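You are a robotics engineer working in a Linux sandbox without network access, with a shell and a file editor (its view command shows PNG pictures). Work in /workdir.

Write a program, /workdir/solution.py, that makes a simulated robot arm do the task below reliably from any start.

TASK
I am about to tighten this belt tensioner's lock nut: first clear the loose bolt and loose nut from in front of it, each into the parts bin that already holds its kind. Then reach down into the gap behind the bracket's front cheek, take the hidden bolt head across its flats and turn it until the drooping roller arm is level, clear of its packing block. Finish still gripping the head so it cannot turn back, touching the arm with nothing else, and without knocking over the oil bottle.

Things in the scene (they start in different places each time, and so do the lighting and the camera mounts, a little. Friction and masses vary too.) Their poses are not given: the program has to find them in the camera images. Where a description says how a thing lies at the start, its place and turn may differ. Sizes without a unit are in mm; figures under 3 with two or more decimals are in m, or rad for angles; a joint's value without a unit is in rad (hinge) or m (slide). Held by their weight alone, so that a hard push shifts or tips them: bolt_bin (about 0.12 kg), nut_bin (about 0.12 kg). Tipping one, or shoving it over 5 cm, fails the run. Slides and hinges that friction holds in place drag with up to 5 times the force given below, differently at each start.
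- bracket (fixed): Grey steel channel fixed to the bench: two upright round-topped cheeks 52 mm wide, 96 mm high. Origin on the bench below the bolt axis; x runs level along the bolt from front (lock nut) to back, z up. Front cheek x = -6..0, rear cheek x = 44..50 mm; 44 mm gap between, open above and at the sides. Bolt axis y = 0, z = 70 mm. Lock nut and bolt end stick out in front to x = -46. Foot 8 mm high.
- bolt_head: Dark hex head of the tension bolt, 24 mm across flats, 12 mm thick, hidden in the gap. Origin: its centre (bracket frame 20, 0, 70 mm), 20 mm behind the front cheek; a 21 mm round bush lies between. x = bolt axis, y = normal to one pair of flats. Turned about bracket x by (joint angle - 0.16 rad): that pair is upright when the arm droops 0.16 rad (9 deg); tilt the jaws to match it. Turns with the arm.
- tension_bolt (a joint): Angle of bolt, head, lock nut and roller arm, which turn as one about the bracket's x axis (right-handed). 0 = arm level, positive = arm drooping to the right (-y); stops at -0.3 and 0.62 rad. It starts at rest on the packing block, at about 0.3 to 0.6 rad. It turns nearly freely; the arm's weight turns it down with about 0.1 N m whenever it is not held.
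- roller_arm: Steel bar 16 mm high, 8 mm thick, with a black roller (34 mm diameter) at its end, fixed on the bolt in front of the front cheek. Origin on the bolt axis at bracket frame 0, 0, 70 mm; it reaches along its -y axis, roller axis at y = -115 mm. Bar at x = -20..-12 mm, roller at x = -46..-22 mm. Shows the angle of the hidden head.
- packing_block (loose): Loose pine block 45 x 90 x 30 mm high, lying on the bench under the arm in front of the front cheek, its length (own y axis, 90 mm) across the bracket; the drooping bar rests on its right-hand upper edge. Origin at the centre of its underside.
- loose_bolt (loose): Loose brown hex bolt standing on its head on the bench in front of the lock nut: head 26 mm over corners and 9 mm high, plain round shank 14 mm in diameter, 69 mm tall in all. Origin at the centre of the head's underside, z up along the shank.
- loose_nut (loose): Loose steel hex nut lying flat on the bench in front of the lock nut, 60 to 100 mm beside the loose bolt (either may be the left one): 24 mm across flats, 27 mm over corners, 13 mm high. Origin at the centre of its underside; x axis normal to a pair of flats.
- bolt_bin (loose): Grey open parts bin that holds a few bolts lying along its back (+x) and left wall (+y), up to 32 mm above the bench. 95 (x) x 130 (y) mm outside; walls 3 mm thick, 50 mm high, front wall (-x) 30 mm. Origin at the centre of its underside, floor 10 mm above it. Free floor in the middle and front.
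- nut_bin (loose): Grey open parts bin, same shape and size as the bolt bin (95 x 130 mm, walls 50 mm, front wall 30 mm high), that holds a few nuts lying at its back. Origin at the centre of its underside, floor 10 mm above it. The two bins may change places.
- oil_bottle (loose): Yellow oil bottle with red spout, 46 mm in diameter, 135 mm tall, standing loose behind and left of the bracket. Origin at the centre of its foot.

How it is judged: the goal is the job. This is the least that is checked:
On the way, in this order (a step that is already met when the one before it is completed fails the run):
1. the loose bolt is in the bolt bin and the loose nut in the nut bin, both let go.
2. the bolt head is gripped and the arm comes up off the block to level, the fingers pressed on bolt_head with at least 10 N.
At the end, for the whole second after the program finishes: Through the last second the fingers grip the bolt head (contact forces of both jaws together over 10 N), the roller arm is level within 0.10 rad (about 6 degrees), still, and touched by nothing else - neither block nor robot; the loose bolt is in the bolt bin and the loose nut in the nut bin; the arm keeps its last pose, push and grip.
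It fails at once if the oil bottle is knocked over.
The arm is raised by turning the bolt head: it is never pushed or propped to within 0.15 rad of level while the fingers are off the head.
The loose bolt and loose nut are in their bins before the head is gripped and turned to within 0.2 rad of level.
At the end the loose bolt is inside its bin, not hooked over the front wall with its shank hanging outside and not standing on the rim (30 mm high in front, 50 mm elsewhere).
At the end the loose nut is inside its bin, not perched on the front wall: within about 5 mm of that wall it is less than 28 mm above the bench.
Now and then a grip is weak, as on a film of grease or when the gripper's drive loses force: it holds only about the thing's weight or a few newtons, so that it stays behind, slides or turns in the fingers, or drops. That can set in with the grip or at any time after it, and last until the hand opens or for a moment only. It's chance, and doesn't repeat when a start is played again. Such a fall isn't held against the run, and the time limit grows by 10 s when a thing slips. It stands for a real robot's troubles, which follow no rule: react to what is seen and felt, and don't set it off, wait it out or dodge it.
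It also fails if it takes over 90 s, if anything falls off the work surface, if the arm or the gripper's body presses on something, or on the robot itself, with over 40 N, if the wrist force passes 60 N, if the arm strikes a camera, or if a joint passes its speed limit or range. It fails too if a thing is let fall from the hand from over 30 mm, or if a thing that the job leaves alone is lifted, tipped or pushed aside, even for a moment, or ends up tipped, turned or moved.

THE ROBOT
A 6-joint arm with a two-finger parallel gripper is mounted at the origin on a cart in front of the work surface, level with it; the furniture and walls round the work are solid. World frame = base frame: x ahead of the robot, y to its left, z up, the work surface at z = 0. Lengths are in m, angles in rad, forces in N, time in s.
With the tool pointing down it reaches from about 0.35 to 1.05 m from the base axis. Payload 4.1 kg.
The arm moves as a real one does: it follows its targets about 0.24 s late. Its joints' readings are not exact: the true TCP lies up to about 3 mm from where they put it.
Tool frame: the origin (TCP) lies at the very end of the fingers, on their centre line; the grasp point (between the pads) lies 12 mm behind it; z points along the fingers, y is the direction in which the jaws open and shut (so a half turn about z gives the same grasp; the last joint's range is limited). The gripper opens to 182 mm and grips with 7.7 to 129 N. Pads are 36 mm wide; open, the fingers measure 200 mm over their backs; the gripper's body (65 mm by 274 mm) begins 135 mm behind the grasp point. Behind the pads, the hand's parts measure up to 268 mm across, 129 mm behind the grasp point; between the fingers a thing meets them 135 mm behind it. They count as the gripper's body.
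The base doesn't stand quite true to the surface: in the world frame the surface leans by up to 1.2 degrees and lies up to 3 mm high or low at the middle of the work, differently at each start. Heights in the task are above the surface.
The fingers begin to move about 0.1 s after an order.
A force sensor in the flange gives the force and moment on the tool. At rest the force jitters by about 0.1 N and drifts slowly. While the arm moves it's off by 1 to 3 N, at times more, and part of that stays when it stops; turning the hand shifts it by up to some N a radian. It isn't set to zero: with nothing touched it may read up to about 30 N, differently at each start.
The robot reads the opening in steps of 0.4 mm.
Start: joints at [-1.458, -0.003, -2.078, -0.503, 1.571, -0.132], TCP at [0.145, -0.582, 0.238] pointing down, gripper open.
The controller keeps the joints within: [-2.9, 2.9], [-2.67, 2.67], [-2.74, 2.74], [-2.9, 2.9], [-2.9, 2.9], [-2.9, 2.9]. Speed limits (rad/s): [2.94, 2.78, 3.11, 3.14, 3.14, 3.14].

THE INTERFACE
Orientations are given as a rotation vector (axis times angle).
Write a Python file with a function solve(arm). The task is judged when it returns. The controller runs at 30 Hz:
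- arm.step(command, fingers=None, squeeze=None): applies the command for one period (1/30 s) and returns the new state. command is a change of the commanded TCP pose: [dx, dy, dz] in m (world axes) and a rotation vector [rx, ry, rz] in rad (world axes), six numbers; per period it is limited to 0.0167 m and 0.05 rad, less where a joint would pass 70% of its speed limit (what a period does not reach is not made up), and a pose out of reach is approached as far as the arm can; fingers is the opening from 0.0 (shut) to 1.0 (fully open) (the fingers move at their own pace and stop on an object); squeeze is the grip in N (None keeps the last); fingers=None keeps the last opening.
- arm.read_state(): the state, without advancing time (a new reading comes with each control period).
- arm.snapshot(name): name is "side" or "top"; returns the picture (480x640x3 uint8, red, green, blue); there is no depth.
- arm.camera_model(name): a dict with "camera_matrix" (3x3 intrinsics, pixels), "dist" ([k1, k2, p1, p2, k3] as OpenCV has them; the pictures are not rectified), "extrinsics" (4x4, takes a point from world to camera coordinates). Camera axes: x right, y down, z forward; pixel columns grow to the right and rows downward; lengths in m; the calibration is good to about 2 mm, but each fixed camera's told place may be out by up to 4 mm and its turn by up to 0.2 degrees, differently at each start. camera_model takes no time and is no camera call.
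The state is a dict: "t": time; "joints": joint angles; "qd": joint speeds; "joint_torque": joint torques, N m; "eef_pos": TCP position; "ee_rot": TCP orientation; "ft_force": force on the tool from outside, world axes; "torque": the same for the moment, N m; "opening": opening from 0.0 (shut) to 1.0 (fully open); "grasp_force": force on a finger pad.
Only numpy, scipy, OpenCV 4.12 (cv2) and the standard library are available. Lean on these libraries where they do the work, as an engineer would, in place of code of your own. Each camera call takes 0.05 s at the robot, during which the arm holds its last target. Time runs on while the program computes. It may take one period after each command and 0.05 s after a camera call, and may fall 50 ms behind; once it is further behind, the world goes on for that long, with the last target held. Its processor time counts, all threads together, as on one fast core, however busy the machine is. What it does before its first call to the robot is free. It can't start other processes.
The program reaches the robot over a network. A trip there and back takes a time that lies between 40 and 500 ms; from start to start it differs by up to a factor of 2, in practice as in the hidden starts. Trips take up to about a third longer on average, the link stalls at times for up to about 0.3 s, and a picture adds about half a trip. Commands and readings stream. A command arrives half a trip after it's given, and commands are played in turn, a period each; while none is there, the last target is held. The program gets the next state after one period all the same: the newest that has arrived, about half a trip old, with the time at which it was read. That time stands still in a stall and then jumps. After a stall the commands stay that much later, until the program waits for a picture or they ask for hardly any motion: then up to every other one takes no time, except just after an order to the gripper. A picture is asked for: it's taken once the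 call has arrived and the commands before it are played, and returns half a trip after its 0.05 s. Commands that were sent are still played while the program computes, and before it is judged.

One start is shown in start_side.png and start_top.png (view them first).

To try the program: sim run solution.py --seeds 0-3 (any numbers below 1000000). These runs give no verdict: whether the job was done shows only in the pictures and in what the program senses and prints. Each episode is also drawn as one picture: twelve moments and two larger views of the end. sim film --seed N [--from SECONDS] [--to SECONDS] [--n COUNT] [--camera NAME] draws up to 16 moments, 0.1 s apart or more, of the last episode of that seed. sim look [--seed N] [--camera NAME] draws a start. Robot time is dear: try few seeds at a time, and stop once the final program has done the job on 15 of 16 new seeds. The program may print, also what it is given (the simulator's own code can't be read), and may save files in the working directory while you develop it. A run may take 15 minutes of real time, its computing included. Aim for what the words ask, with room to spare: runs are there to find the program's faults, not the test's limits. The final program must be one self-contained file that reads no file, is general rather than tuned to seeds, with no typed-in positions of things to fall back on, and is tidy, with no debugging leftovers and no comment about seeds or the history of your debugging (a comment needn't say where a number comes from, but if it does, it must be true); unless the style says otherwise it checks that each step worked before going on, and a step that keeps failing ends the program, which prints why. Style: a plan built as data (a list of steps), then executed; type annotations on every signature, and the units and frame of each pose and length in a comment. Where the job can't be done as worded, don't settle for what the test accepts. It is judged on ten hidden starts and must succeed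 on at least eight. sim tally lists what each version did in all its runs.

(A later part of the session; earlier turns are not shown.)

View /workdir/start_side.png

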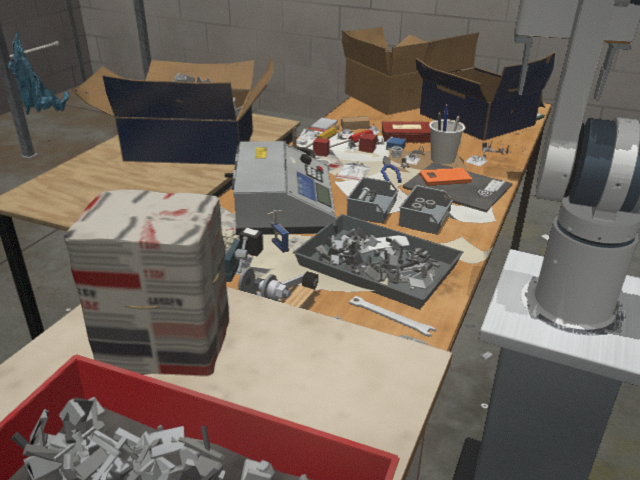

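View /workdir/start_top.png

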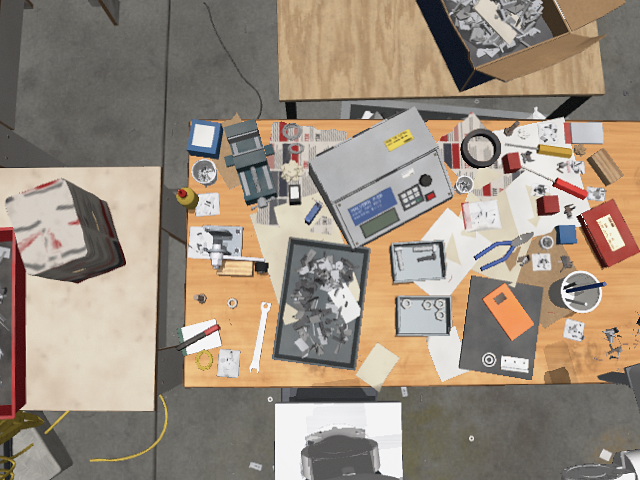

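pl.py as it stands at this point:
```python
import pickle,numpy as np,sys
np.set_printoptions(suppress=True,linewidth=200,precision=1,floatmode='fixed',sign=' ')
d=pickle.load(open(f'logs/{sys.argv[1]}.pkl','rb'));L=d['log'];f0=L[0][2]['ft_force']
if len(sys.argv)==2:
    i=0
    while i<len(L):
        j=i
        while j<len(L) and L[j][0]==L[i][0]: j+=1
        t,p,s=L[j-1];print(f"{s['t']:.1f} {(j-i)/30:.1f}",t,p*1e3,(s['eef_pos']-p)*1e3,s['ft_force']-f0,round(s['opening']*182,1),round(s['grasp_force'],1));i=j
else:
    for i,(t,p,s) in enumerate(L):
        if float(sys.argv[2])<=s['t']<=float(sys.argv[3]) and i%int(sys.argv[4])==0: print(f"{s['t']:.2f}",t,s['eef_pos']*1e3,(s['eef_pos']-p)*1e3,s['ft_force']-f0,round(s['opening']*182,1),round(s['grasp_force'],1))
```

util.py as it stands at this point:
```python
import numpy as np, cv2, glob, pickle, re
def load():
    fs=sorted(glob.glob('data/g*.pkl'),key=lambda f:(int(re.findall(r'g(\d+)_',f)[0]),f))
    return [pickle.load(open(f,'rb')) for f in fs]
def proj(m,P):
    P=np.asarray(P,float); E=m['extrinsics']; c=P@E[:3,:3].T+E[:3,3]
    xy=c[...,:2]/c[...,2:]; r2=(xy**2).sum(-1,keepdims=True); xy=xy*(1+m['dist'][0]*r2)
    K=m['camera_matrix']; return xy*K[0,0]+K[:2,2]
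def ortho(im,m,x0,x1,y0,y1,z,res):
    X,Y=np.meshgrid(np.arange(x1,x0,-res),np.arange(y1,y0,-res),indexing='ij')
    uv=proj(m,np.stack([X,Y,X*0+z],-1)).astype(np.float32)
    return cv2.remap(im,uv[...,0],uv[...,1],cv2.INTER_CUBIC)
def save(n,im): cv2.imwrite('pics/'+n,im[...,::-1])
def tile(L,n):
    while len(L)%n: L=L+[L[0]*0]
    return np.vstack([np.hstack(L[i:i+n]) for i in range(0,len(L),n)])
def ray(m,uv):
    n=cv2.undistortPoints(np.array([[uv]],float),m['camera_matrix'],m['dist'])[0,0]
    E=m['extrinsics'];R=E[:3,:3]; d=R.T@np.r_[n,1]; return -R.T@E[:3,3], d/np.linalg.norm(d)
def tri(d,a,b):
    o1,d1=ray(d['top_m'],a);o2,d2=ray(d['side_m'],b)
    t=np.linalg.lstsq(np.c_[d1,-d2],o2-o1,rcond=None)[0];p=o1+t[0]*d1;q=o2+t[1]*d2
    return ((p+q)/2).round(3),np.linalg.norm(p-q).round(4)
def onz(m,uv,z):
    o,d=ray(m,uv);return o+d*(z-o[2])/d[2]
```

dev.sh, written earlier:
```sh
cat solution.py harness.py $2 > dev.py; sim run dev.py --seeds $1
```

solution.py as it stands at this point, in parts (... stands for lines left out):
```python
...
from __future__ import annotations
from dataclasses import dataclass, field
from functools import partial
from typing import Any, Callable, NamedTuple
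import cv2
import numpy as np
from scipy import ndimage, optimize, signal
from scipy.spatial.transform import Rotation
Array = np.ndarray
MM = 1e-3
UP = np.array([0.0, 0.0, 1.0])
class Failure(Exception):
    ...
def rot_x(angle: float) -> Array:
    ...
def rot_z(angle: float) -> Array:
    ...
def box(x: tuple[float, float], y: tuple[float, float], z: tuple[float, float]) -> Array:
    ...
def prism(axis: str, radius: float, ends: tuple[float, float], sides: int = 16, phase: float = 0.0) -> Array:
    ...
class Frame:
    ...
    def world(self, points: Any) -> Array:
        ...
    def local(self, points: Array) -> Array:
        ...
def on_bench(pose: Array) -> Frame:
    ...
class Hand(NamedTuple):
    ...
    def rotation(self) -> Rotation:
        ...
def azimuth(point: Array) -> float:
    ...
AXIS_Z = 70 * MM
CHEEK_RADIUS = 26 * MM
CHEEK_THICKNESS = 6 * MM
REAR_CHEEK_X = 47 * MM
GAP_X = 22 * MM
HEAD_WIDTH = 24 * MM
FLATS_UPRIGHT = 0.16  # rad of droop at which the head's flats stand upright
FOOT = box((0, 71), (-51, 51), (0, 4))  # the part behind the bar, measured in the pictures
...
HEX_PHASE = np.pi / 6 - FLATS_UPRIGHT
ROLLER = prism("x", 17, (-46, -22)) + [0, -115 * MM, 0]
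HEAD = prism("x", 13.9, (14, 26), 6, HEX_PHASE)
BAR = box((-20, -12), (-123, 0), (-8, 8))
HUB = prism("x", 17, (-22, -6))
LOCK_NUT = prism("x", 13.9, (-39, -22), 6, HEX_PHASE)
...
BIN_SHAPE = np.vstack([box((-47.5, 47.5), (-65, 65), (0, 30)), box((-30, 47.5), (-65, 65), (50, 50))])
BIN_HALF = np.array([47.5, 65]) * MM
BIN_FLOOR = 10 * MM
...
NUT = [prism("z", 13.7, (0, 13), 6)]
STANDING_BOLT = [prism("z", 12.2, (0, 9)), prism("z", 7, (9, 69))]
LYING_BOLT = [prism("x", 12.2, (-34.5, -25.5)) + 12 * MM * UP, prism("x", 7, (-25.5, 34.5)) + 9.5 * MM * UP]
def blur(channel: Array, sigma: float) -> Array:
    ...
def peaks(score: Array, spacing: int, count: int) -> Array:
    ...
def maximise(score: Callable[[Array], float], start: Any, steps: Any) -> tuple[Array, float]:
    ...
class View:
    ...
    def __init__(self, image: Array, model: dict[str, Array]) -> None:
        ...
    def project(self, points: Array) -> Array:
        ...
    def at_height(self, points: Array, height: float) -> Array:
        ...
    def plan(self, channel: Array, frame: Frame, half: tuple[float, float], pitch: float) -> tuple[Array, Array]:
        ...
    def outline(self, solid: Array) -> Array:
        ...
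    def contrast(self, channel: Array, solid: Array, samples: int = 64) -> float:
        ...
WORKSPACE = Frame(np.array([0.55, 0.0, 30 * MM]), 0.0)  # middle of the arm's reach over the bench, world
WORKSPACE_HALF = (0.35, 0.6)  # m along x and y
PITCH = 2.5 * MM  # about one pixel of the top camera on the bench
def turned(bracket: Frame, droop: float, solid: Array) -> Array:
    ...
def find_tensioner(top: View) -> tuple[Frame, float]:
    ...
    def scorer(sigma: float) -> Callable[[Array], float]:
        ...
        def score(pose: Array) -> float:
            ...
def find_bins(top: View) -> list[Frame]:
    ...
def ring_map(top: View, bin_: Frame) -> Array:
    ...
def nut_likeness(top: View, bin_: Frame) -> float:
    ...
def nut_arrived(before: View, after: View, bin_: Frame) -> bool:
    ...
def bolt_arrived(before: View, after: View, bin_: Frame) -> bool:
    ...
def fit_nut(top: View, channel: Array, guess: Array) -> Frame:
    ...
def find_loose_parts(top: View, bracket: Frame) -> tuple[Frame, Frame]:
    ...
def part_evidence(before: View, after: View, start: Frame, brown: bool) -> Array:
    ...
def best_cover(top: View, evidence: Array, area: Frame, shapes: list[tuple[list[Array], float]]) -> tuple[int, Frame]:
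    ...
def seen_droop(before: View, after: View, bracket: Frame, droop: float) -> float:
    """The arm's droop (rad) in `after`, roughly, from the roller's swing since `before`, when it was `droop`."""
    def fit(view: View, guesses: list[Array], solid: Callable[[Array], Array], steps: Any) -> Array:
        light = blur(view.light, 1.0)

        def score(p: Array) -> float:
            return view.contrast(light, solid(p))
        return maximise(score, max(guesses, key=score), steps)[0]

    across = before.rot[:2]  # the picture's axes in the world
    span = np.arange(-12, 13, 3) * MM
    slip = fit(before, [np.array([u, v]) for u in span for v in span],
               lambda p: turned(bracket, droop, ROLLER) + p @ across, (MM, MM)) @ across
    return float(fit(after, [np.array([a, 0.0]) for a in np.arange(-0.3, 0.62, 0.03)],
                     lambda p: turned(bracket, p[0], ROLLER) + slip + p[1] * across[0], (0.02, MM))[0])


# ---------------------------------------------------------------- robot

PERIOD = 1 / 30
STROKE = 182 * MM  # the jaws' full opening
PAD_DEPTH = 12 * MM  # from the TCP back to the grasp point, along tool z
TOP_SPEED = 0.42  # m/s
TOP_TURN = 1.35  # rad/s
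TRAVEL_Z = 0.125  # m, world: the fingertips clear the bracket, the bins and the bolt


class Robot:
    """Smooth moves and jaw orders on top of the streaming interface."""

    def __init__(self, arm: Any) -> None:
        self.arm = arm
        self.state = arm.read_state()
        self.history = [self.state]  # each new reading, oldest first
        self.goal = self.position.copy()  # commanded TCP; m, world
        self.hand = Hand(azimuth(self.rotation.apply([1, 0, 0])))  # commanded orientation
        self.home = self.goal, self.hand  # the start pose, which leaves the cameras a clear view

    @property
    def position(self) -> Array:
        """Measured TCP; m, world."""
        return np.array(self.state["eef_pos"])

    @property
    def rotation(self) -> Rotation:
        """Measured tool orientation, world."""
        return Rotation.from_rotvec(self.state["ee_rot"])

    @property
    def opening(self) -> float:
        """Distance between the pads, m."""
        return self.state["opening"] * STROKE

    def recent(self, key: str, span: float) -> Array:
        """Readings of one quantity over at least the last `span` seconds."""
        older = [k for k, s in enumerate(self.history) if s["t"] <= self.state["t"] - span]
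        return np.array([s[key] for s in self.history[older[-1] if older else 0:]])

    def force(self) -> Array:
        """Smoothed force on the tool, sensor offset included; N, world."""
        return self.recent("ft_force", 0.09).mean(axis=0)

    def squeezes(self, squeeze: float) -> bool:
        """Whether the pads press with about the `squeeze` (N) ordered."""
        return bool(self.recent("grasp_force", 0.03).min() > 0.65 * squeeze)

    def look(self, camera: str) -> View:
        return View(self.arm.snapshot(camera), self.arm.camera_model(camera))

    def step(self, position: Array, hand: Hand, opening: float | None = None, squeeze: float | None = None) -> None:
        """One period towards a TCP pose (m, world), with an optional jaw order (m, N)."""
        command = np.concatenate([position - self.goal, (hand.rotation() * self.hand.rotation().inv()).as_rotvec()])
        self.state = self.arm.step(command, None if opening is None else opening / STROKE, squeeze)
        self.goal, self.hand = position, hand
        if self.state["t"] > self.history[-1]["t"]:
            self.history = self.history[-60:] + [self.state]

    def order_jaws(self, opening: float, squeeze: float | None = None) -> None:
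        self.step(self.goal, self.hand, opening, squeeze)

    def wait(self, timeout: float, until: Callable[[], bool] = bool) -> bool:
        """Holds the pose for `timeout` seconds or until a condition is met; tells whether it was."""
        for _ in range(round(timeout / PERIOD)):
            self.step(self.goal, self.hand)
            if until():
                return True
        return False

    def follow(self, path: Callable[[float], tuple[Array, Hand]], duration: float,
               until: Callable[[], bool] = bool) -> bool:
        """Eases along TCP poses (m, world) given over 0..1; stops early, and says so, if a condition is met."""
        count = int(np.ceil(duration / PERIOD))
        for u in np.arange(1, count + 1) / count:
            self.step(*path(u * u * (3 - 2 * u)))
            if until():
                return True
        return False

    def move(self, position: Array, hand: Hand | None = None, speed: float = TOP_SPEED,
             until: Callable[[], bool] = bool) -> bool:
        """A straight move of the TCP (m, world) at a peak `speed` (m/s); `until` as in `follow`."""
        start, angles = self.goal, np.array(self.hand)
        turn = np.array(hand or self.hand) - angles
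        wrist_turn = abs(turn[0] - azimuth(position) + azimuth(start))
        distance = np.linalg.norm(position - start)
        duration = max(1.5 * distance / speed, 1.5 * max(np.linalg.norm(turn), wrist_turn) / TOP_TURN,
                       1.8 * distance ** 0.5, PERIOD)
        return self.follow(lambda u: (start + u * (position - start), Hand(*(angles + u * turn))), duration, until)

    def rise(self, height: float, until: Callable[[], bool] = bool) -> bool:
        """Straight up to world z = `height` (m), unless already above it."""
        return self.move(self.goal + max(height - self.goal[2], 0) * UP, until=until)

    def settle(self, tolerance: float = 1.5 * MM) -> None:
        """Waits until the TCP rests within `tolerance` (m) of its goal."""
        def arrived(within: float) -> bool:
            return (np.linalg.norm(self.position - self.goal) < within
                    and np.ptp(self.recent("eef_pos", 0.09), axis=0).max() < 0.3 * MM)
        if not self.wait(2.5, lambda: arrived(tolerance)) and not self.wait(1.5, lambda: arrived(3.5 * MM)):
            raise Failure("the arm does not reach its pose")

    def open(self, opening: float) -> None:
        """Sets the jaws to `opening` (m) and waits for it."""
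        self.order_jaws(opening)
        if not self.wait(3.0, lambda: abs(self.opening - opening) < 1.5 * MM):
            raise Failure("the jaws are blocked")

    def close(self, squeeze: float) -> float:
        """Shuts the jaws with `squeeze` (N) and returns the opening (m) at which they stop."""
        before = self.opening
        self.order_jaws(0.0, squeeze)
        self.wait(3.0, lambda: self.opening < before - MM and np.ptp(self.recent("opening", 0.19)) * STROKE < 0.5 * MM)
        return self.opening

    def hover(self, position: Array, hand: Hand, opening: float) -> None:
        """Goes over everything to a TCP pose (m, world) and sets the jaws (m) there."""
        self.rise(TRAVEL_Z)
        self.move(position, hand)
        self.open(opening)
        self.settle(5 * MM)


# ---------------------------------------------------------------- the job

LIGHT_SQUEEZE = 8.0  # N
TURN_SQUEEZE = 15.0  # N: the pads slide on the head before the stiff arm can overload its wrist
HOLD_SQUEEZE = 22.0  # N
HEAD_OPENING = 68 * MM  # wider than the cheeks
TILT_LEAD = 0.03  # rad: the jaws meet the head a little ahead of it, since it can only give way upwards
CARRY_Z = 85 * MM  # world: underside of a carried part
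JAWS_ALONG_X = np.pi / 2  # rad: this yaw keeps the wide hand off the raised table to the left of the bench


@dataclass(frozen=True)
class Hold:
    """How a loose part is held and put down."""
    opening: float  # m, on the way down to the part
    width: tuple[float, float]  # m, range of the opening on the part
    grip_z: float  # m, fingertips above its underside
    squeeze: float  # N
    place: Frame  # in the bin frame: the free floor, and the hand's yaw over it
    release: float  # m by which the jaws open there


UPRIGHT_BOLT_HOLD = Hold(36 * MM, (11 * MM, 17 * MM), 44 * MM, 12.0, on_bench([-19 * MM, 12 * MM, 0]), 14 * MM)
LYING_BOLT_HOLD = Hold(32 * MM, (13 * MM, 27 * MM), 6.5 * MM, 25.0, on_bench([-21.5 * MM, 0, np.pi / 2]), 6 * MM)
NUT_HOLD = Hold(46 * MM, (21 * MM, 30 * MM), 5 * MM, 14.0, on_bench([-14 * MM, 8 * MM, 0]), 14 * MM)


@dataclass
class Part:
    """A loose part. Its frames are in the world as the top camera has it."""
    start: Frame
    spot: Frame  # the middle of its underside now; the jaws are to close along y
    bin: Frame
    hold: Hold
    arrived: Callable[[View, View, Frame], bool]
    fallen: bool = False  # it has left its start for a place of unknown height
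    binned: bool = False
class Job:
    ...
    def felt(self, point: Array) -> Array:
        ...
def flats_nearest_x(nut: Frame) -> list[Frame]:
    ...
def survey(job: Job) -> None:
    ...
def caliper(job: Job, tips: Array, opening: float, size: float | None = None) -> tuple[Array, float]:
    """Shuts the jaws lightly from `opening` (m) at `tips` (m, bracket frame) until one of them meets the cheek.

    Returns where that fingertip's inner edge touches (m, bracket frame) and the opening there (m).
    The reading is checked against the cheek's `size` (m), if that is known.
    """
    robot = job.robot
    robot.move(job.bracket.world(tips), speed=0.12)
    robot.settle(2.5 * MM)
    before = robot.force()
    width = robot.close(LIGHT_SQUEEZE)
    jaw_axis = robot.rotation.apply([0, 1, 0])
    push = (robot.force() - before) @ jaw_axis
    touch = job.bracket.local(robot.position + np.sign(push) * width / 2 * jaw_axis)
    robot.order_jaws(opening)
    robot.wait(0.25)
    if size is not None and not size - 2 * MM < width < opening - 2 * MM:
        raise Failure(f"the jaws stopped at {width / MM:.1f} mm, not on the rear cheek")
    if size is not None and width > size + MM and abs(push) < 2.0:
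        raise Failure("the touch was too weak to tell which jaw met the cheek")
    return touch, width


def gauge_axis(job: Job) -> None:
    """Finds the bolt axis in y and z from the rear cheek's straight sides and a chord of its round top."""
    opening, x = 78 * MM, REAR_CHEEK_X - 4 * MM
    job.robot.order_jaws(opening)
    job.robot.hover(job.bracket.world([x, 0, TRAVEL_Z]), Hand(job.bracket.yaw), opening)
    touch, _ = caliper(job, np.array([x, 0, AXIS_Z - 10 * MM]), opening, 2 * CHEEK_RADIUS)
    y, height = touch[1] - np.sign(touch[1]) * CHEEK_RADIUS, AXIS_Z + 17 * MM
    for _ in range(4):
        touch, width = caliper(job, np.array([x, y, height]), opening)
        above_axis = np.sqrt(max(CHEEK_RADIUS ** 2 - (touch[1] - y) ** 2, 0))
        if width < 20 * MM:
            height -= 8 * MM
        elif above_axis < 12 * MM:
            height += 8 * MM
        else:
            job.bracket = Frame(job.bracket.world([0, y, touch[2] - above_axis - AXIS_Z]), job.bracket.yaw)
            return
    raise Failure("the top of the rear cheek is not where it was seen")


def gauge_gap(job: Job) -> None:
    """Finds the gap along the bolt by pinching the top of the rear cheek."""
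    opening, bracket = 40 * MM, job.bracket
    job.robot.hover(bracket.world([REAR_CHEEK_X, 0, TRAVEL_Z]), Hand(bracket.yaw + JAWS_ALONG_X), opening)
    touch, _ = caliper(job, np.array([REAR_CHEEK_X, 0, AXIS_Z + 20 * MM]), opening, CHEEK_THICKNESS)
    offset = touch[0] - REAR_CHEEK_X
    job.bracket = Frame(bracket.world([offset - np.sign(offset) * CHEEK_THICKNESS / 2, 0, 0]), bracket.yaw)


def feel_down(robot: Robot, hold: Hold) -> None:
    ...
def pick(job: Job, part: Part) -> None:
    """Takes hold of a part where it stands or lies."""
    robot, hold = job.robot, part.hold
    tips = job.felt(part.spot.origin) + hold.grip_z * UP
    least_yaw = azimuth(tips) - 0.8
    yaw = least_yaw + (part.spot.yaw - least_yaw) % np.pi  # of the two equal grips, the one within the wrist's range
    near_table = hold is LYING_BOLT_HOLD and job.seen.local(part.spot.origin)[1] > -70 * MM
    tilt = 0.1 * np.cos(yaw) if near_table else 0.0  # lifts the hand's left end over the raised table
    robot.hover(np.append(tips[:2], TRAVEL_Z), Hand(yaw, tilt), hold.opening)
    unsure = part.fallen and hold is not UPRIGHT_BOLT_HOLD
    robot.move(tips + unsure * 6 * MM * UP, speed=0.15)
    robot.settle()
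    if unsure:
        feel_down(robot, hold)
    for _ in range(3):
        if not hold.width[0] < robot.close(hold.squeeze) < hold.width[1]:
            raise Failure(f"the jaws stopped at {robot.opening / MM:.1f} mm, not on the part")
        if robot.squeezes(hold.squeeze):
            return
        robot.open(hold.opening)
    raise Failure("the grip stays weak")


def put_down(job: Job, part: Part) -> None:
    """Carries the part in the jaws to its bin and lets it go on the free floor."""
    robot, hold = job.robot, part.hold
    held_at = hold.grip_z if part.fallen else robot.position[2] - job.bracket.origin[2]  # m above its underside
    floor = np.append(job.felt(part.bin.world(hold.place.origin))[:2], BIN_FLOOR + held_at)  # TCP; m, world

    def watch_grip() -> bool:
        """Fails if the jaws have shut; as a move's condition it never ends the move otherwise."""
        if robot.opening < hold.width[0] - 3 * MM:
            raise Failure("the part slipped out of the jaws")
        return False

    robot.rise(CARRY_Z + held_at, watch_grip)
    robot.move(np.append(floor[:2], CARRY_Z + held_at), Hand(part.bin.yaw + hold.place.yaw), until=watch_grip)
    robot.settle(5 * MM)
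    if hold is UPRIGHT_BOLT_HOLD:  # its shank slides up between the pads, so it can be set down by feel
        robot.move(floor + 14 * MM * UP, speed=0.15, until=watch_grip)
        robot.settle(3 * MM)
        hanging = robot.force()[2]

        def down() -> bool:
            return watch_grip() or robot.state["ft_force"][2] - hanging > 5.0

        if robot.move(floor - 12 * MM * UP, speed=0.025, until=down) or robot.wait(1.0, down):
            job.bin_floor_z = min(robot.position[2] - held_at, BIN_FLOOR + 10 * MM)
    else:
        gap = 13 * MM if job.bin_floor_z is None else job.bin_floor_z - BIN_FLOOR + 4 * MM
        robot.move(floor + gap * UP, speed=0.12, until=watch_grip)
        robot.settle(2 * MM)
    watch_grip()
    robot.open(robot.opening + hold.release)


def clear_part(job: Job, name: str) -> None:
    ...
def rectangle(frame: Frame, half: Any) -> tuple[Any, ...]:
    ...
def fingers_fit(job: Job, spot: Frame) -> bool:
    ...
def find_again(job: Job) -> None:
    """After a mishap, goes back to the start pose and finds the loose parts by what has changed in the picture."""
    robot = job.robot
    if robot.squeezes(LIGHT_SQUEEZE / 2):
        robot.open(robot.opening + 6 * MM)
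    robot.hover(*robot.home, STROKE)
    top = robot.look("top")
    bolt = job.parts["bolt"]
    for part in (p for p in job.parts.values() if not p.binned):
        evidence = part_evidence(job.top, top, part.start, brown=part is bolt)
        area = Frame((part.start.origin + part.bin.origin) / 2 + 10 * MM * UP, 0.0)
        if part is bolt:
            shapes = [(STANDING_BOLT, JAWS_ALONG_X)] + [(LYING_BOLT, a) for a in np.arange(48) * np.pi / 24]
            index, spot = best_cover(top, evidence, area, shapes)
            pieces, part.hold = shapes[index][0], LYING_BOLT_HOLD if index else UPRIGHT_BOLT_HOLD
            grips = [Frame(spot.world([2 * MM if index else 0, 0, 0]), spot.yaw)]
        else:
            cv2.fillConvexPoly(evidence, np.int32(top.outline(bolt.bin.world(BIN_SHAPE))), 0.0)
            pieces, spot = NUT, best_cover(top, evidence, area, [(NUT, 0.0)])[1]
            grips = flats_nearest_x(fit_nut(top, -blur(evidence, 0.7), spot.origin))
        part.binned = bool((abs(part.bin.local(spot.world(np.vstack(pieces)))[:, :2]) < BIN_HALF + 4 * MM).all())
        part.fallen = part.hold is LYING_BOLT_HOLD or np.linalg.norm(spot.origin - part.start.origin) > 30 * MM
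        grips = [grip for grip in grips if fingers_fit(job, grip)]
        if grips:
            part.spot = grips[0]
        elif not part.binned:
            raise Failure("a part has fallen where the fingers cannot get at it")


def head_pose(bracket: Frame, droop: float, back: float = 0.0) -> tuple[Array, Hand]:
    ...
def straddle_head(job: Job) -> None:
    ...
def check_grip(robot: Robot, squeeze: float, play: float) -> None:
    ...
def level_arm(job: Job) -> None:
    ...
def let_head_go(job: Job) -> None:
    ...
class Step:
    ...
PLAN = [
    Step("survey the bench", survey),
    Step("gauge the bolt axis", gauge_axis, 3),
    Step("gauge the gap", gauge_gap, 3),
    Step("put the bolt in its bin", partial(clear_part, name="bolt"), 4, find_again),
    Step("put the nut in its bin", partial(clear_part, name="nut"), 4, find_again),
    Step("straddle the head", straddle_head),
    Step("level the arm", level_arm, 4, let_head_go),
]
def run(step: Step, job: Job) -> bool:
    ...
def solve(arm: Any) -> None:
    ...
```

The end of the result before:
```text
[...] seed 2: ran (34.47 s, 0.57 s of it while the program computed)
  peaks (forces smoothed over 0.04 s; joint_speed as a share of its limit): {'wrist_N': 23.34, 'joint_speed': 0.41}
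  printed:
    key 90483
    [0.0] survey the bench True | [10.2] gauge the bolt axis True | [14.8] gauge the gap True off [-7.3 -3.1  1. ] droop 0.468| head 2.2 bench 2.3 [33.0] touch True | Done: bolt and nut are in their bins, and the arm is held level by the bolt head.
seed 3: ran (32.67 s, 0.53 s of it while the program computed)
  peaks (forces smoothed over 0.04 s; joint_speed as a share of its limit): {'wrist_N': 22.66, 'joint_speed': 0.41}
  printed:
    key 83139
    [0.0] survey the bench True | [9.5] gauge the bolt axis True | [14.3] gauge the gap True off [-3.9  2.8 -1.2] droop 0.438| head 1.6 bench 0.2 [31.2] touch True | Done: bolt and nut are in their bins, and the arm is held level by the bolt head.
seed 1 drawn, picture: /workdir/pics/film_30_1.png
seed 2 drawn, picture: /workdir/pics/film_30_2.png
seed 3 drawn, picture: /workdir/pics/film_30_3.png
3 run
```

```bash
cd /workdir; python3 - <<'E'
s=open('solution.py').read()
def rep(a,b,n=1):
    global s
    assert s.count(a)==n,(a,s.count(a)); s=s.replace(a,b)
rep('''TOP_SPEED =''','''EDGE_DEPTH = 2 * MM  # the jaws meet a round top as if their edges lay this far behind the TCP; measured by touch
TOP_SPEED =''')
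rep("robot.position + np.sign(push) * width / 2 * jaw_axis)","robot.position + np.sign(push) * width / 2 * jaw_axis + EDGE_DEPTH * UP)")
rep("AXIS_Z + 17 * MM","AXIS_Z + 16 * MM");rep("AXIS_Z + 20 * MM","AXIS_Z + 19 * MM")
rep("30 * MM), 5 * MM, 14.0","30 * MM), 3.5 * MM, 14.0");rep("BIN_FLOOR + 4 * MM","BIN_FLOOR + 5 * MM")
rep("    fallen: bool = False  # it has left its start for a place of unknown height\n","    height_in_doubt: bool = False  # it has fallen elsewhere, or the jaws have missed it\n")
rep("part.fallen = part.hold is LYING_BOLT_HOLD or np.linalg.norm(spot.origin - part.start.origin) > 30 * MM","if part.hold is LYING_BOLT_HOLD or np.linalg.norm(spot.origin - part.start.origin) > 30 * MM:\n            part.height_in_doubt = True")
s=s.replace("part.fallen","part.height_in_doubt")
rep('''hold.width[1]:
            raise''','''hold.width[1]:
            part.height_in_doubt = True
            raise''')
open('solution.py','w').write(s)
E
sed -i 's/p.fallen/p.height_in_doubt/' harness.py
cat >> inj.py <<'E'
_DROPS[77498]={'bolt':.31}
_i0=_inject
def _inject(s,c,f,q):
    if s.log and s.key in(54522,77498) and 'level_arm' in s.log[-1][0] and s.job.robot.hand.tilt<0 and not hasattr(s,'w'):
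        s.w=1; print('INJECT head'); return c,30/182,q
    if getattr(s,'w',0) and f is not None:
        if f>0: s.w=0
        else: return c,None,q
    return _i0(s,c,f,q)
E
sh dev.sh 1-2 inj.py; sh dev.sh 6 inj.py
```

```text
seed 1: stopped at 33.56 s: the force at the wrist passed 60 N (33.56 s, 0.72 s of it while the program computed)
  peaks (forces smoothed over 0.04 s; joint_speed as a share of its limit): {'wrist_N': 60.24, 'joint_speed': 0.47}
  printed:
    key 77498
    [0.0] survey the bench True | [9.5] gauge the bolt axis True | [14.2] gauge the gap True off [ 0.4 -5.1 -0.6] droop 0.457| INJECT bolt
    put the bolt in its bin, try 1 of 4: the part slipped out of the jaws
    FOUND [('bolt', array([0.347, 0.289, 0.   ]), 3.53, 0.006500000000000001, True, False), ('nut', array([0.428, 0.262, 0.   ]), np.float64(1.55), 0.0035, False, False)]
    put the bolt in its bin, try 2 of 4: the arm does not reach its pose
    FOUND [('bolt', array([0.347, 0.289, 0.   ]), 3.53, 0.006500000000000001, True, False), ('nut', array([0.428, 0.262, 0.   ]), np.float64(1.55), 0.0035, False, False)]
seed 2: ran (28.02 s, 0.88 s of it while the program computed)
  peaks (forces smoothed over 0.04 s; joint_speed as a share of its limit): {'wrist_N': 23.33, 'joint_speed': 0.41}
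  printed:
    key 90483
    [0.0] survey the bench True | [10.1] gauge the bolt axis True | [14.7] gauge the gap True off [-7.3 -3.1  3. ] droop 0.468| INJECT bolt
    put the bolt in its bin, try 1 of 4: the part slipped out of the jaws
    FOUND [('bolt', array([0.427, 0.281, 0.   ]), 1.57, 0.006500000000000001, True, False), ('nut', array([0.429, 0.364, 0.   ]), np.float64(1.26), 0.0035, False, False)]
    put the bolt in its bin, try 2 of 4: a part has fallen where the fingers cannot get at it
    FOUND [('bolt', array([0.427, 0.281, 0.   ]), 1.57, 0.006500000000000001, True, False), ('nut', array([0.429, 0.364, 0.   ]), np.float64(1.26), 0.0035, False, False)]
    put the bolt in its bin, try 3 of 4: a part has fallen where the fingers cannot get at it
    FOUND [('bolt', array([0.427, 0.281, 0.   ]), 1.57, 0.006500000000000001, True, False), ('nut', array([0.429, 0.364, 0.   ]), np.float64(1.26), 0.0035, False, False)]
    put the bolt in its bin, try 4 of 4: a part has fallen where the fingers cannot get at it
    [26.3] put the bolt in its bin False None| Stopped: could not put the bolt in its bin.
seed 1 drawn, picture: /workdir/pics/film_32_1.png
seed 2 drawn, picture: /workdir/pics/film_32_2.png
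2 run
seed 6: ran (25.73 s, 0.81 s of it while the program computed)
  peaks (forces smoothed over 0.04 s; joint_speed as a share of its limit): {'wrist_N': 20.42, 'joint_speed': 0.41}
  printed:
    key 54522
    [0.0] survey the bench True | [9.1] gauge the bolt axis True | [13.7] gauge the gap True off [-3.4 -0.3  2.2] droop 0.461| INJECT bolt
    put the bolt in its bin, try 1 of 4: the part slipped out of the jaws
    FOUND [('bolt', array([0.411, 0.314, 0.   ]), 1.57, 0.006500000000000001, True, False), ('nut', array([0.426, 0.244, 0.   ]), np.float64(1.92), 0.0035, False, False)]
    put the bolt in its bin, try 2 of 4: a part has fallen where the fingers cannot get at it
    FOUND [('bolt', array([0.411, 0.314, 0.   ]), 1.57, 0.006500000000000001, True, False), ('nut', array([0.426, 0.244, 0.   ]), np.float64(1.92), 0.0035, False, False)]
    put the bolt in its bin, try 3 of 4: a part has fallen where the fingers cannot get at it
    FOUND [('bolt', array([0.411, 0.314, 0.   ]), 1.57, 0.006500000000000001, True, False), ('nut', array([0.426, 0.244, 0.   ]), np.float64(1.92), 0.0035, False, False)]
    put the bolt in its bin, try 4 of 4: a part has fallen where the fingers cannot get at it
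    [24.1] put the bolt in its bin False None| Stopped: could not put the bolt in its bin.
seed 6 drawn, picture: /workdir/pics/film_33_6.png
1 run
```

```bash
cd /workdir; python3 pl.py 77498 22 34 6 | cut -c1-150 | head -60; python3 - <<'E'
from util import *
from solution import *
L=[]
for k in (77498,90483,54522):
  try: P=pickle.load(open(f'logs/{k}.pkl','rb'))['pics']
  except Exception as e: print(e); continue
  V=[View(*p[2:]) for p in P if p[0]=='top'];v=V[1]
  cr=lambda im:im[200:390,180:470]
  dd=np.dstack([128+200*(v.light-V[0].light),128+600*(v.warmth-V[0].warmth),128+0*v.light])
  L+=[cv2.resize(np.clip(cr(x),0,255).astype('uint8'),None,fx=2.2,fy=2.2,interpolation=cv2.INTER_CUBIC) for x in (v.image,dd)]
save('a.png',np.hstack([np.vstack(L[i:i+2]) for i in range(0,len(L),2)]))
E
```

View /workdir/pics/a.png

View /workdir/pics/film_32_1.png

```text
22.13 find_again/find_again/hover/move [ 191.9 -439.9  214.3] [ 27.9  85.7 -14.7] [ 1.7  1.6 -0.9] 0.4 0.0
22.33 find_again/find_again/hover/move [ 172.3 -496.5  223.1] [ 20.8  65.9 -11.6] [ 0.7  0.5  0.8] 0.4 0.0
22.54 find_again/find_again/hover/move [ 157.1 -542.9  231.3] [11.9 37.6 -6.3] [ 0.7 -0.1  0.1] 0.4 0.0
22.73 find_again/find_again/hover/open [ 148.5 -568.4  235.8] [ 3.7 13.4 -2.0] [ 0.3 -1.4 -0.2] 0.4 0.0
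22.94 find_again/find_again/hover/open [ 145.3 -579.1  238.0] [ 0.5  2.6  0.2] [ 0.4  0.7  0.4] 37.8 0.0
23.13 find_again/find_again/hover/open [ 144.6 -581.3  238.4] [-0.2  0.5  0.7] [ 0.0  0.5  0.0] 85.5 0.0
23.34 find_again/find_again/hover/open [ 144.4 -582.0  238.5] [-0.4 -0.2  0.7] [-0.0  0.4  0.0] 137.4 0.0
23.54 find_again/find_again/hover/open [ 144.4 -582.2  238.5] [-0.4 -0.4  0.7] [ 0.4  0.7  0.2] 179.4 0.0
24.02 clear_part/pick/hover/move [ 144.3 -582.3  238.5] [-0.7 -1.6  0.9] [ 0.6  0.7 -0.1] 182.1 0.0
24.23 clear_part/pick/hover/move [ 144.3 -582.3  238.5] [ -4.4 -17.2   2.9] [ 0.6  0.7  0.1] 182.1 0.0
24.42 clear_part/pick/hover/move [ 144.3 -574.5  237.8] [-11.9 -41.6   6.5] [ 0.4 -1.6  0.4] 182.1 0.0
24.62 clear_part/pick/hover/move [ 149.6 -544.4  232.7] [-17.6 -57.9   7.3] [-0.1 -0.6 -0.8] 182.1 0.0
24.82 clear_part/pick/hover/move [ 160.6 -502.3  228.2] [-20.2 -73.9  10.4] [ 0.1  0.2 -0.4] 182.1 0.0
25.02 clear_part/pick/hover/move [ 174.2 -451.1  223.5] [-22.4 -89.9  14.4] [ 1.4 -0.8  0.0] 182.1 0.0
25.22 clear_part/pick/hover/move [ 189.3 -389.8  215.8] [ -24.7 -102.6   16.4] [ 1.2  0.4  0.4] 182.1 0.0
25.43 clear_part/pick/hover/move [ 207.8 -315.4  206.4] [ -24.7 -106.5   17.2] [-0.1  0.9  0.9] 182.1 0.0
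25.62 clear_part/pick/hover/move [ 226.3 -242.4  197.0] [ -25.0 -113.7   18.3] [ 1.4  1.4 -0.5] 182.1 0.0
25.82 clear_part/pick/hover/move [ 247.9 -161.2  186.4] [ -22.1 -112.0   18.0] [ 1.9  1.9  0.8] 182.1 0.0
26.02 clear_part/pick/hover/move [268.3 -86.4 176.7] [ -19.7 -113.8   18.3] [ 1.5  1.8  2.2] 182.1 0.0
26.23 clear_part/pick/hover/move [287.5  -5.9 167.3] [ -17.1 -104.2   18.1] [ 2.6  2.5  0.1] 182.1 0.0
26.43 clear_part/pick/hover/move [ 304.2   66.8  158.3] [-15.3 -94.4  17.3] [ 1.4  3.2  0.4] 182.1 0.0
26.62 clear_part/pick/hover/move [ 312.4  132.2  143.5] [-19.4 -81.5   9.3] [ 0.3  3.7 -1.6] 182.1 0.0
26.82 clear_part/pick/hover/move [ 323.9  185.7  137.0] [-17.2 -67.7   8.0] [-0.0  3.4  0.2] 182.1 0.0
27.02 clear_part/pick/hover/move [ 333.7  231.7  130.8] [-13.1 -45.9   4.9] [ 0.9  5.5  0.9] 182.1 0.0
27.23 clear_part/pick/hover/open [ 340.2  261.4  126.8] [ -8.1 -22.8   1.8] [ 0.6  5.2 -0.2] 182.1 0.0
27.42 clear_part/pick/hover/open [ 345.7  276.7  127.0] [-2.6 -7.5  2.0] [ 0.9  4.8  0.4] 170.2 0.0
27.62 clear_part/pick/hover/open [ 348.2  281.9  128.1] [-0.1 -2.3  3.1] [ 0.6  4.4  0.4] 122.1 0.0
27.82 clear_part/pick/hover/open [ 348.8  283.1  128.2] [ 0.5 -1.1  3.2] [ 0.3  4.5  0.6] 70.2 0.0
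28.02 clear_part/pick/hover/open [ 349.0  283.4  128.2] [ 0.7 -0.8  3.2] [ 0.4  4.5  0.3] 34.0 0.0
28.22 clear_part/pick/move [ 349.1  283.6  128.1] [ 0.7 -0.7  5.6] [ 0.6  4.7  0.0] 32.1 0.0
28.42 clear_part/pick/move [ 350.8  284.4  128.0] [  2.4   0.2  22.6] [-0.1  3.7  0.3] 32.1 0.0
28.62 clear_part/pick/move [ 355.5  286.6  119.8] [  7.2   2.4  41.4] [ 0.2  4.5  1.1] 32.1 0.0
28.82 clear_part/pick/move [ 355.2  286.5   94.6] [  6.9   2.3  45.7] [ 0.2  5.3  0.5] 32.1 0.0
29.02 clear_part/pick/move [ 355.1  286.4   66.8] [  6.8   2.2  42.4] [ 1.1  4.5  0.2] 32.1 0.0
29.22 clear_part/pick/move [ 354.3  286.1   39.6] [  6.0   1.8  27.3] [-0.4  5.1 -0.2] 32.1 0.0
29.42 clear_part/pick/settle [ 355.1  286.4   23.3] [  6.8   2.1  11.4] [ 4.4 -1.7 31.6] 32.1 16.0
29.62 clear_part/pick/settle [ 358.4  288.9   22.0] [ 10.0   4.7  10.1] [  4.5   2.6  37.1] 32.1 16.4
29.82 clear_part/pick/settle [ 358.2  288.9   21.0] [ 9.9  4.6  9.0] [ 0.3 -0.9 45.0] 32.1 20.6
30.02 clear_part/pick/settle [ 358.7  289.0   21.3] [ 10.3   4.8   9.3] [ 3.5 -1.2 43.7] 32.1 19.7
30.22 clear_part/pick/settle [ 358.8  289.1   21.4] [ 10.5   4.9   9.5] [ 1.3 -0.1 45.9] 32.1 26.3
30.43 clear_part/pick/settle [ 359.1  289.2   21.6] [ 10.7   5.0   9.6] [ 6.3 -1.5 42.0] 32.1 17.6
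30.62 clear_part/pick/settle [ 359.0  289.2   21.5] [ 10.7   5.0   9.6] [  4.9   1.2  30.8] 32.1 15.1
30.82 clear_part/pick/settle [ 359.0  289.2   21.5] [ 10.7   5.0   9.6] [  4.6   1.0  30.3] 32.1 14.9
31.02 clear_part/pick/settle [ 359.0  289.2   21.5] [ 10.7   5.0   9.6] [ 4.1 -1.2 41.9] 32.1 18.4
31.23 clear_part/pick/settle [ 358.9  289.2   21.5] [ 10.6   5.0   9.6] [ 1.5 -0.3 44.6] 32.1 25.4
31.42 clear_part/pick/settle [ 359.0  289.2   21.5] [ 10.6   5.0   9.6] [  3.9   1.2  33.6] 32.1 15.2
31.62 clear_part/pick/settle [ 358.9  289.2   21.5] [ 10.6   5.0   9.5] [ 1.1 -0.2 44.2] 32.1 25.4
31.82 clear_part/pick/settle [ 359.0  289.2   21.5] [ 10.6   4.9   9.6] [  3.1   1.3  32.9] 32.1 15.1
32.02 clear_part/pick/settle [ 359.0  289.2   21.5] [ 10.6   4.9   9.6] [-1.8 -4.8 56.1] 32.1 29.6
32.23 clear_part/pick/settle [ 359.0  289.2   21.5] [ 10.7   4.9   9.6] [  4.1   0.9  29.2] 32.1 14.2
32.42 clear_part/pick/settle [ 359.0  289.2   21.5] [ 10.6   4.9   9.6] [-1.9 -4.6 55.8] 32.1 29.3
32.62 clear_part/pick/settle [ 358.9  289.2   21.5] [ 10.6   4.9   9.5] [  3.1   1.3  32.1] 32.1 14.7
32.83 clear_part/pick/settle [ 359.0  289.2   21.5] [ 10.6   4.9   9.6] [ 3.9 -0.7 39.8] 32.1 17.4
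33.02 clear_part/pick/settle [ 358.9  289.2   21.5] [ 10.6   4.9   9.5] [ 1.2 -0.3 42.5] 32.1 24.4
33.22 clear_part/pick/settle [ 359.0  289.1   21.5] [ 10.6   4.9   9.5] [-2.1 -5.0 54.9] 32.1 28.8
33.42 find_again/find_again/open [ 359.2  289.1   21.6] [ 10.9   4.8   9.7] [ 6.8 -9.6 51.1] 32.8 25.1
```

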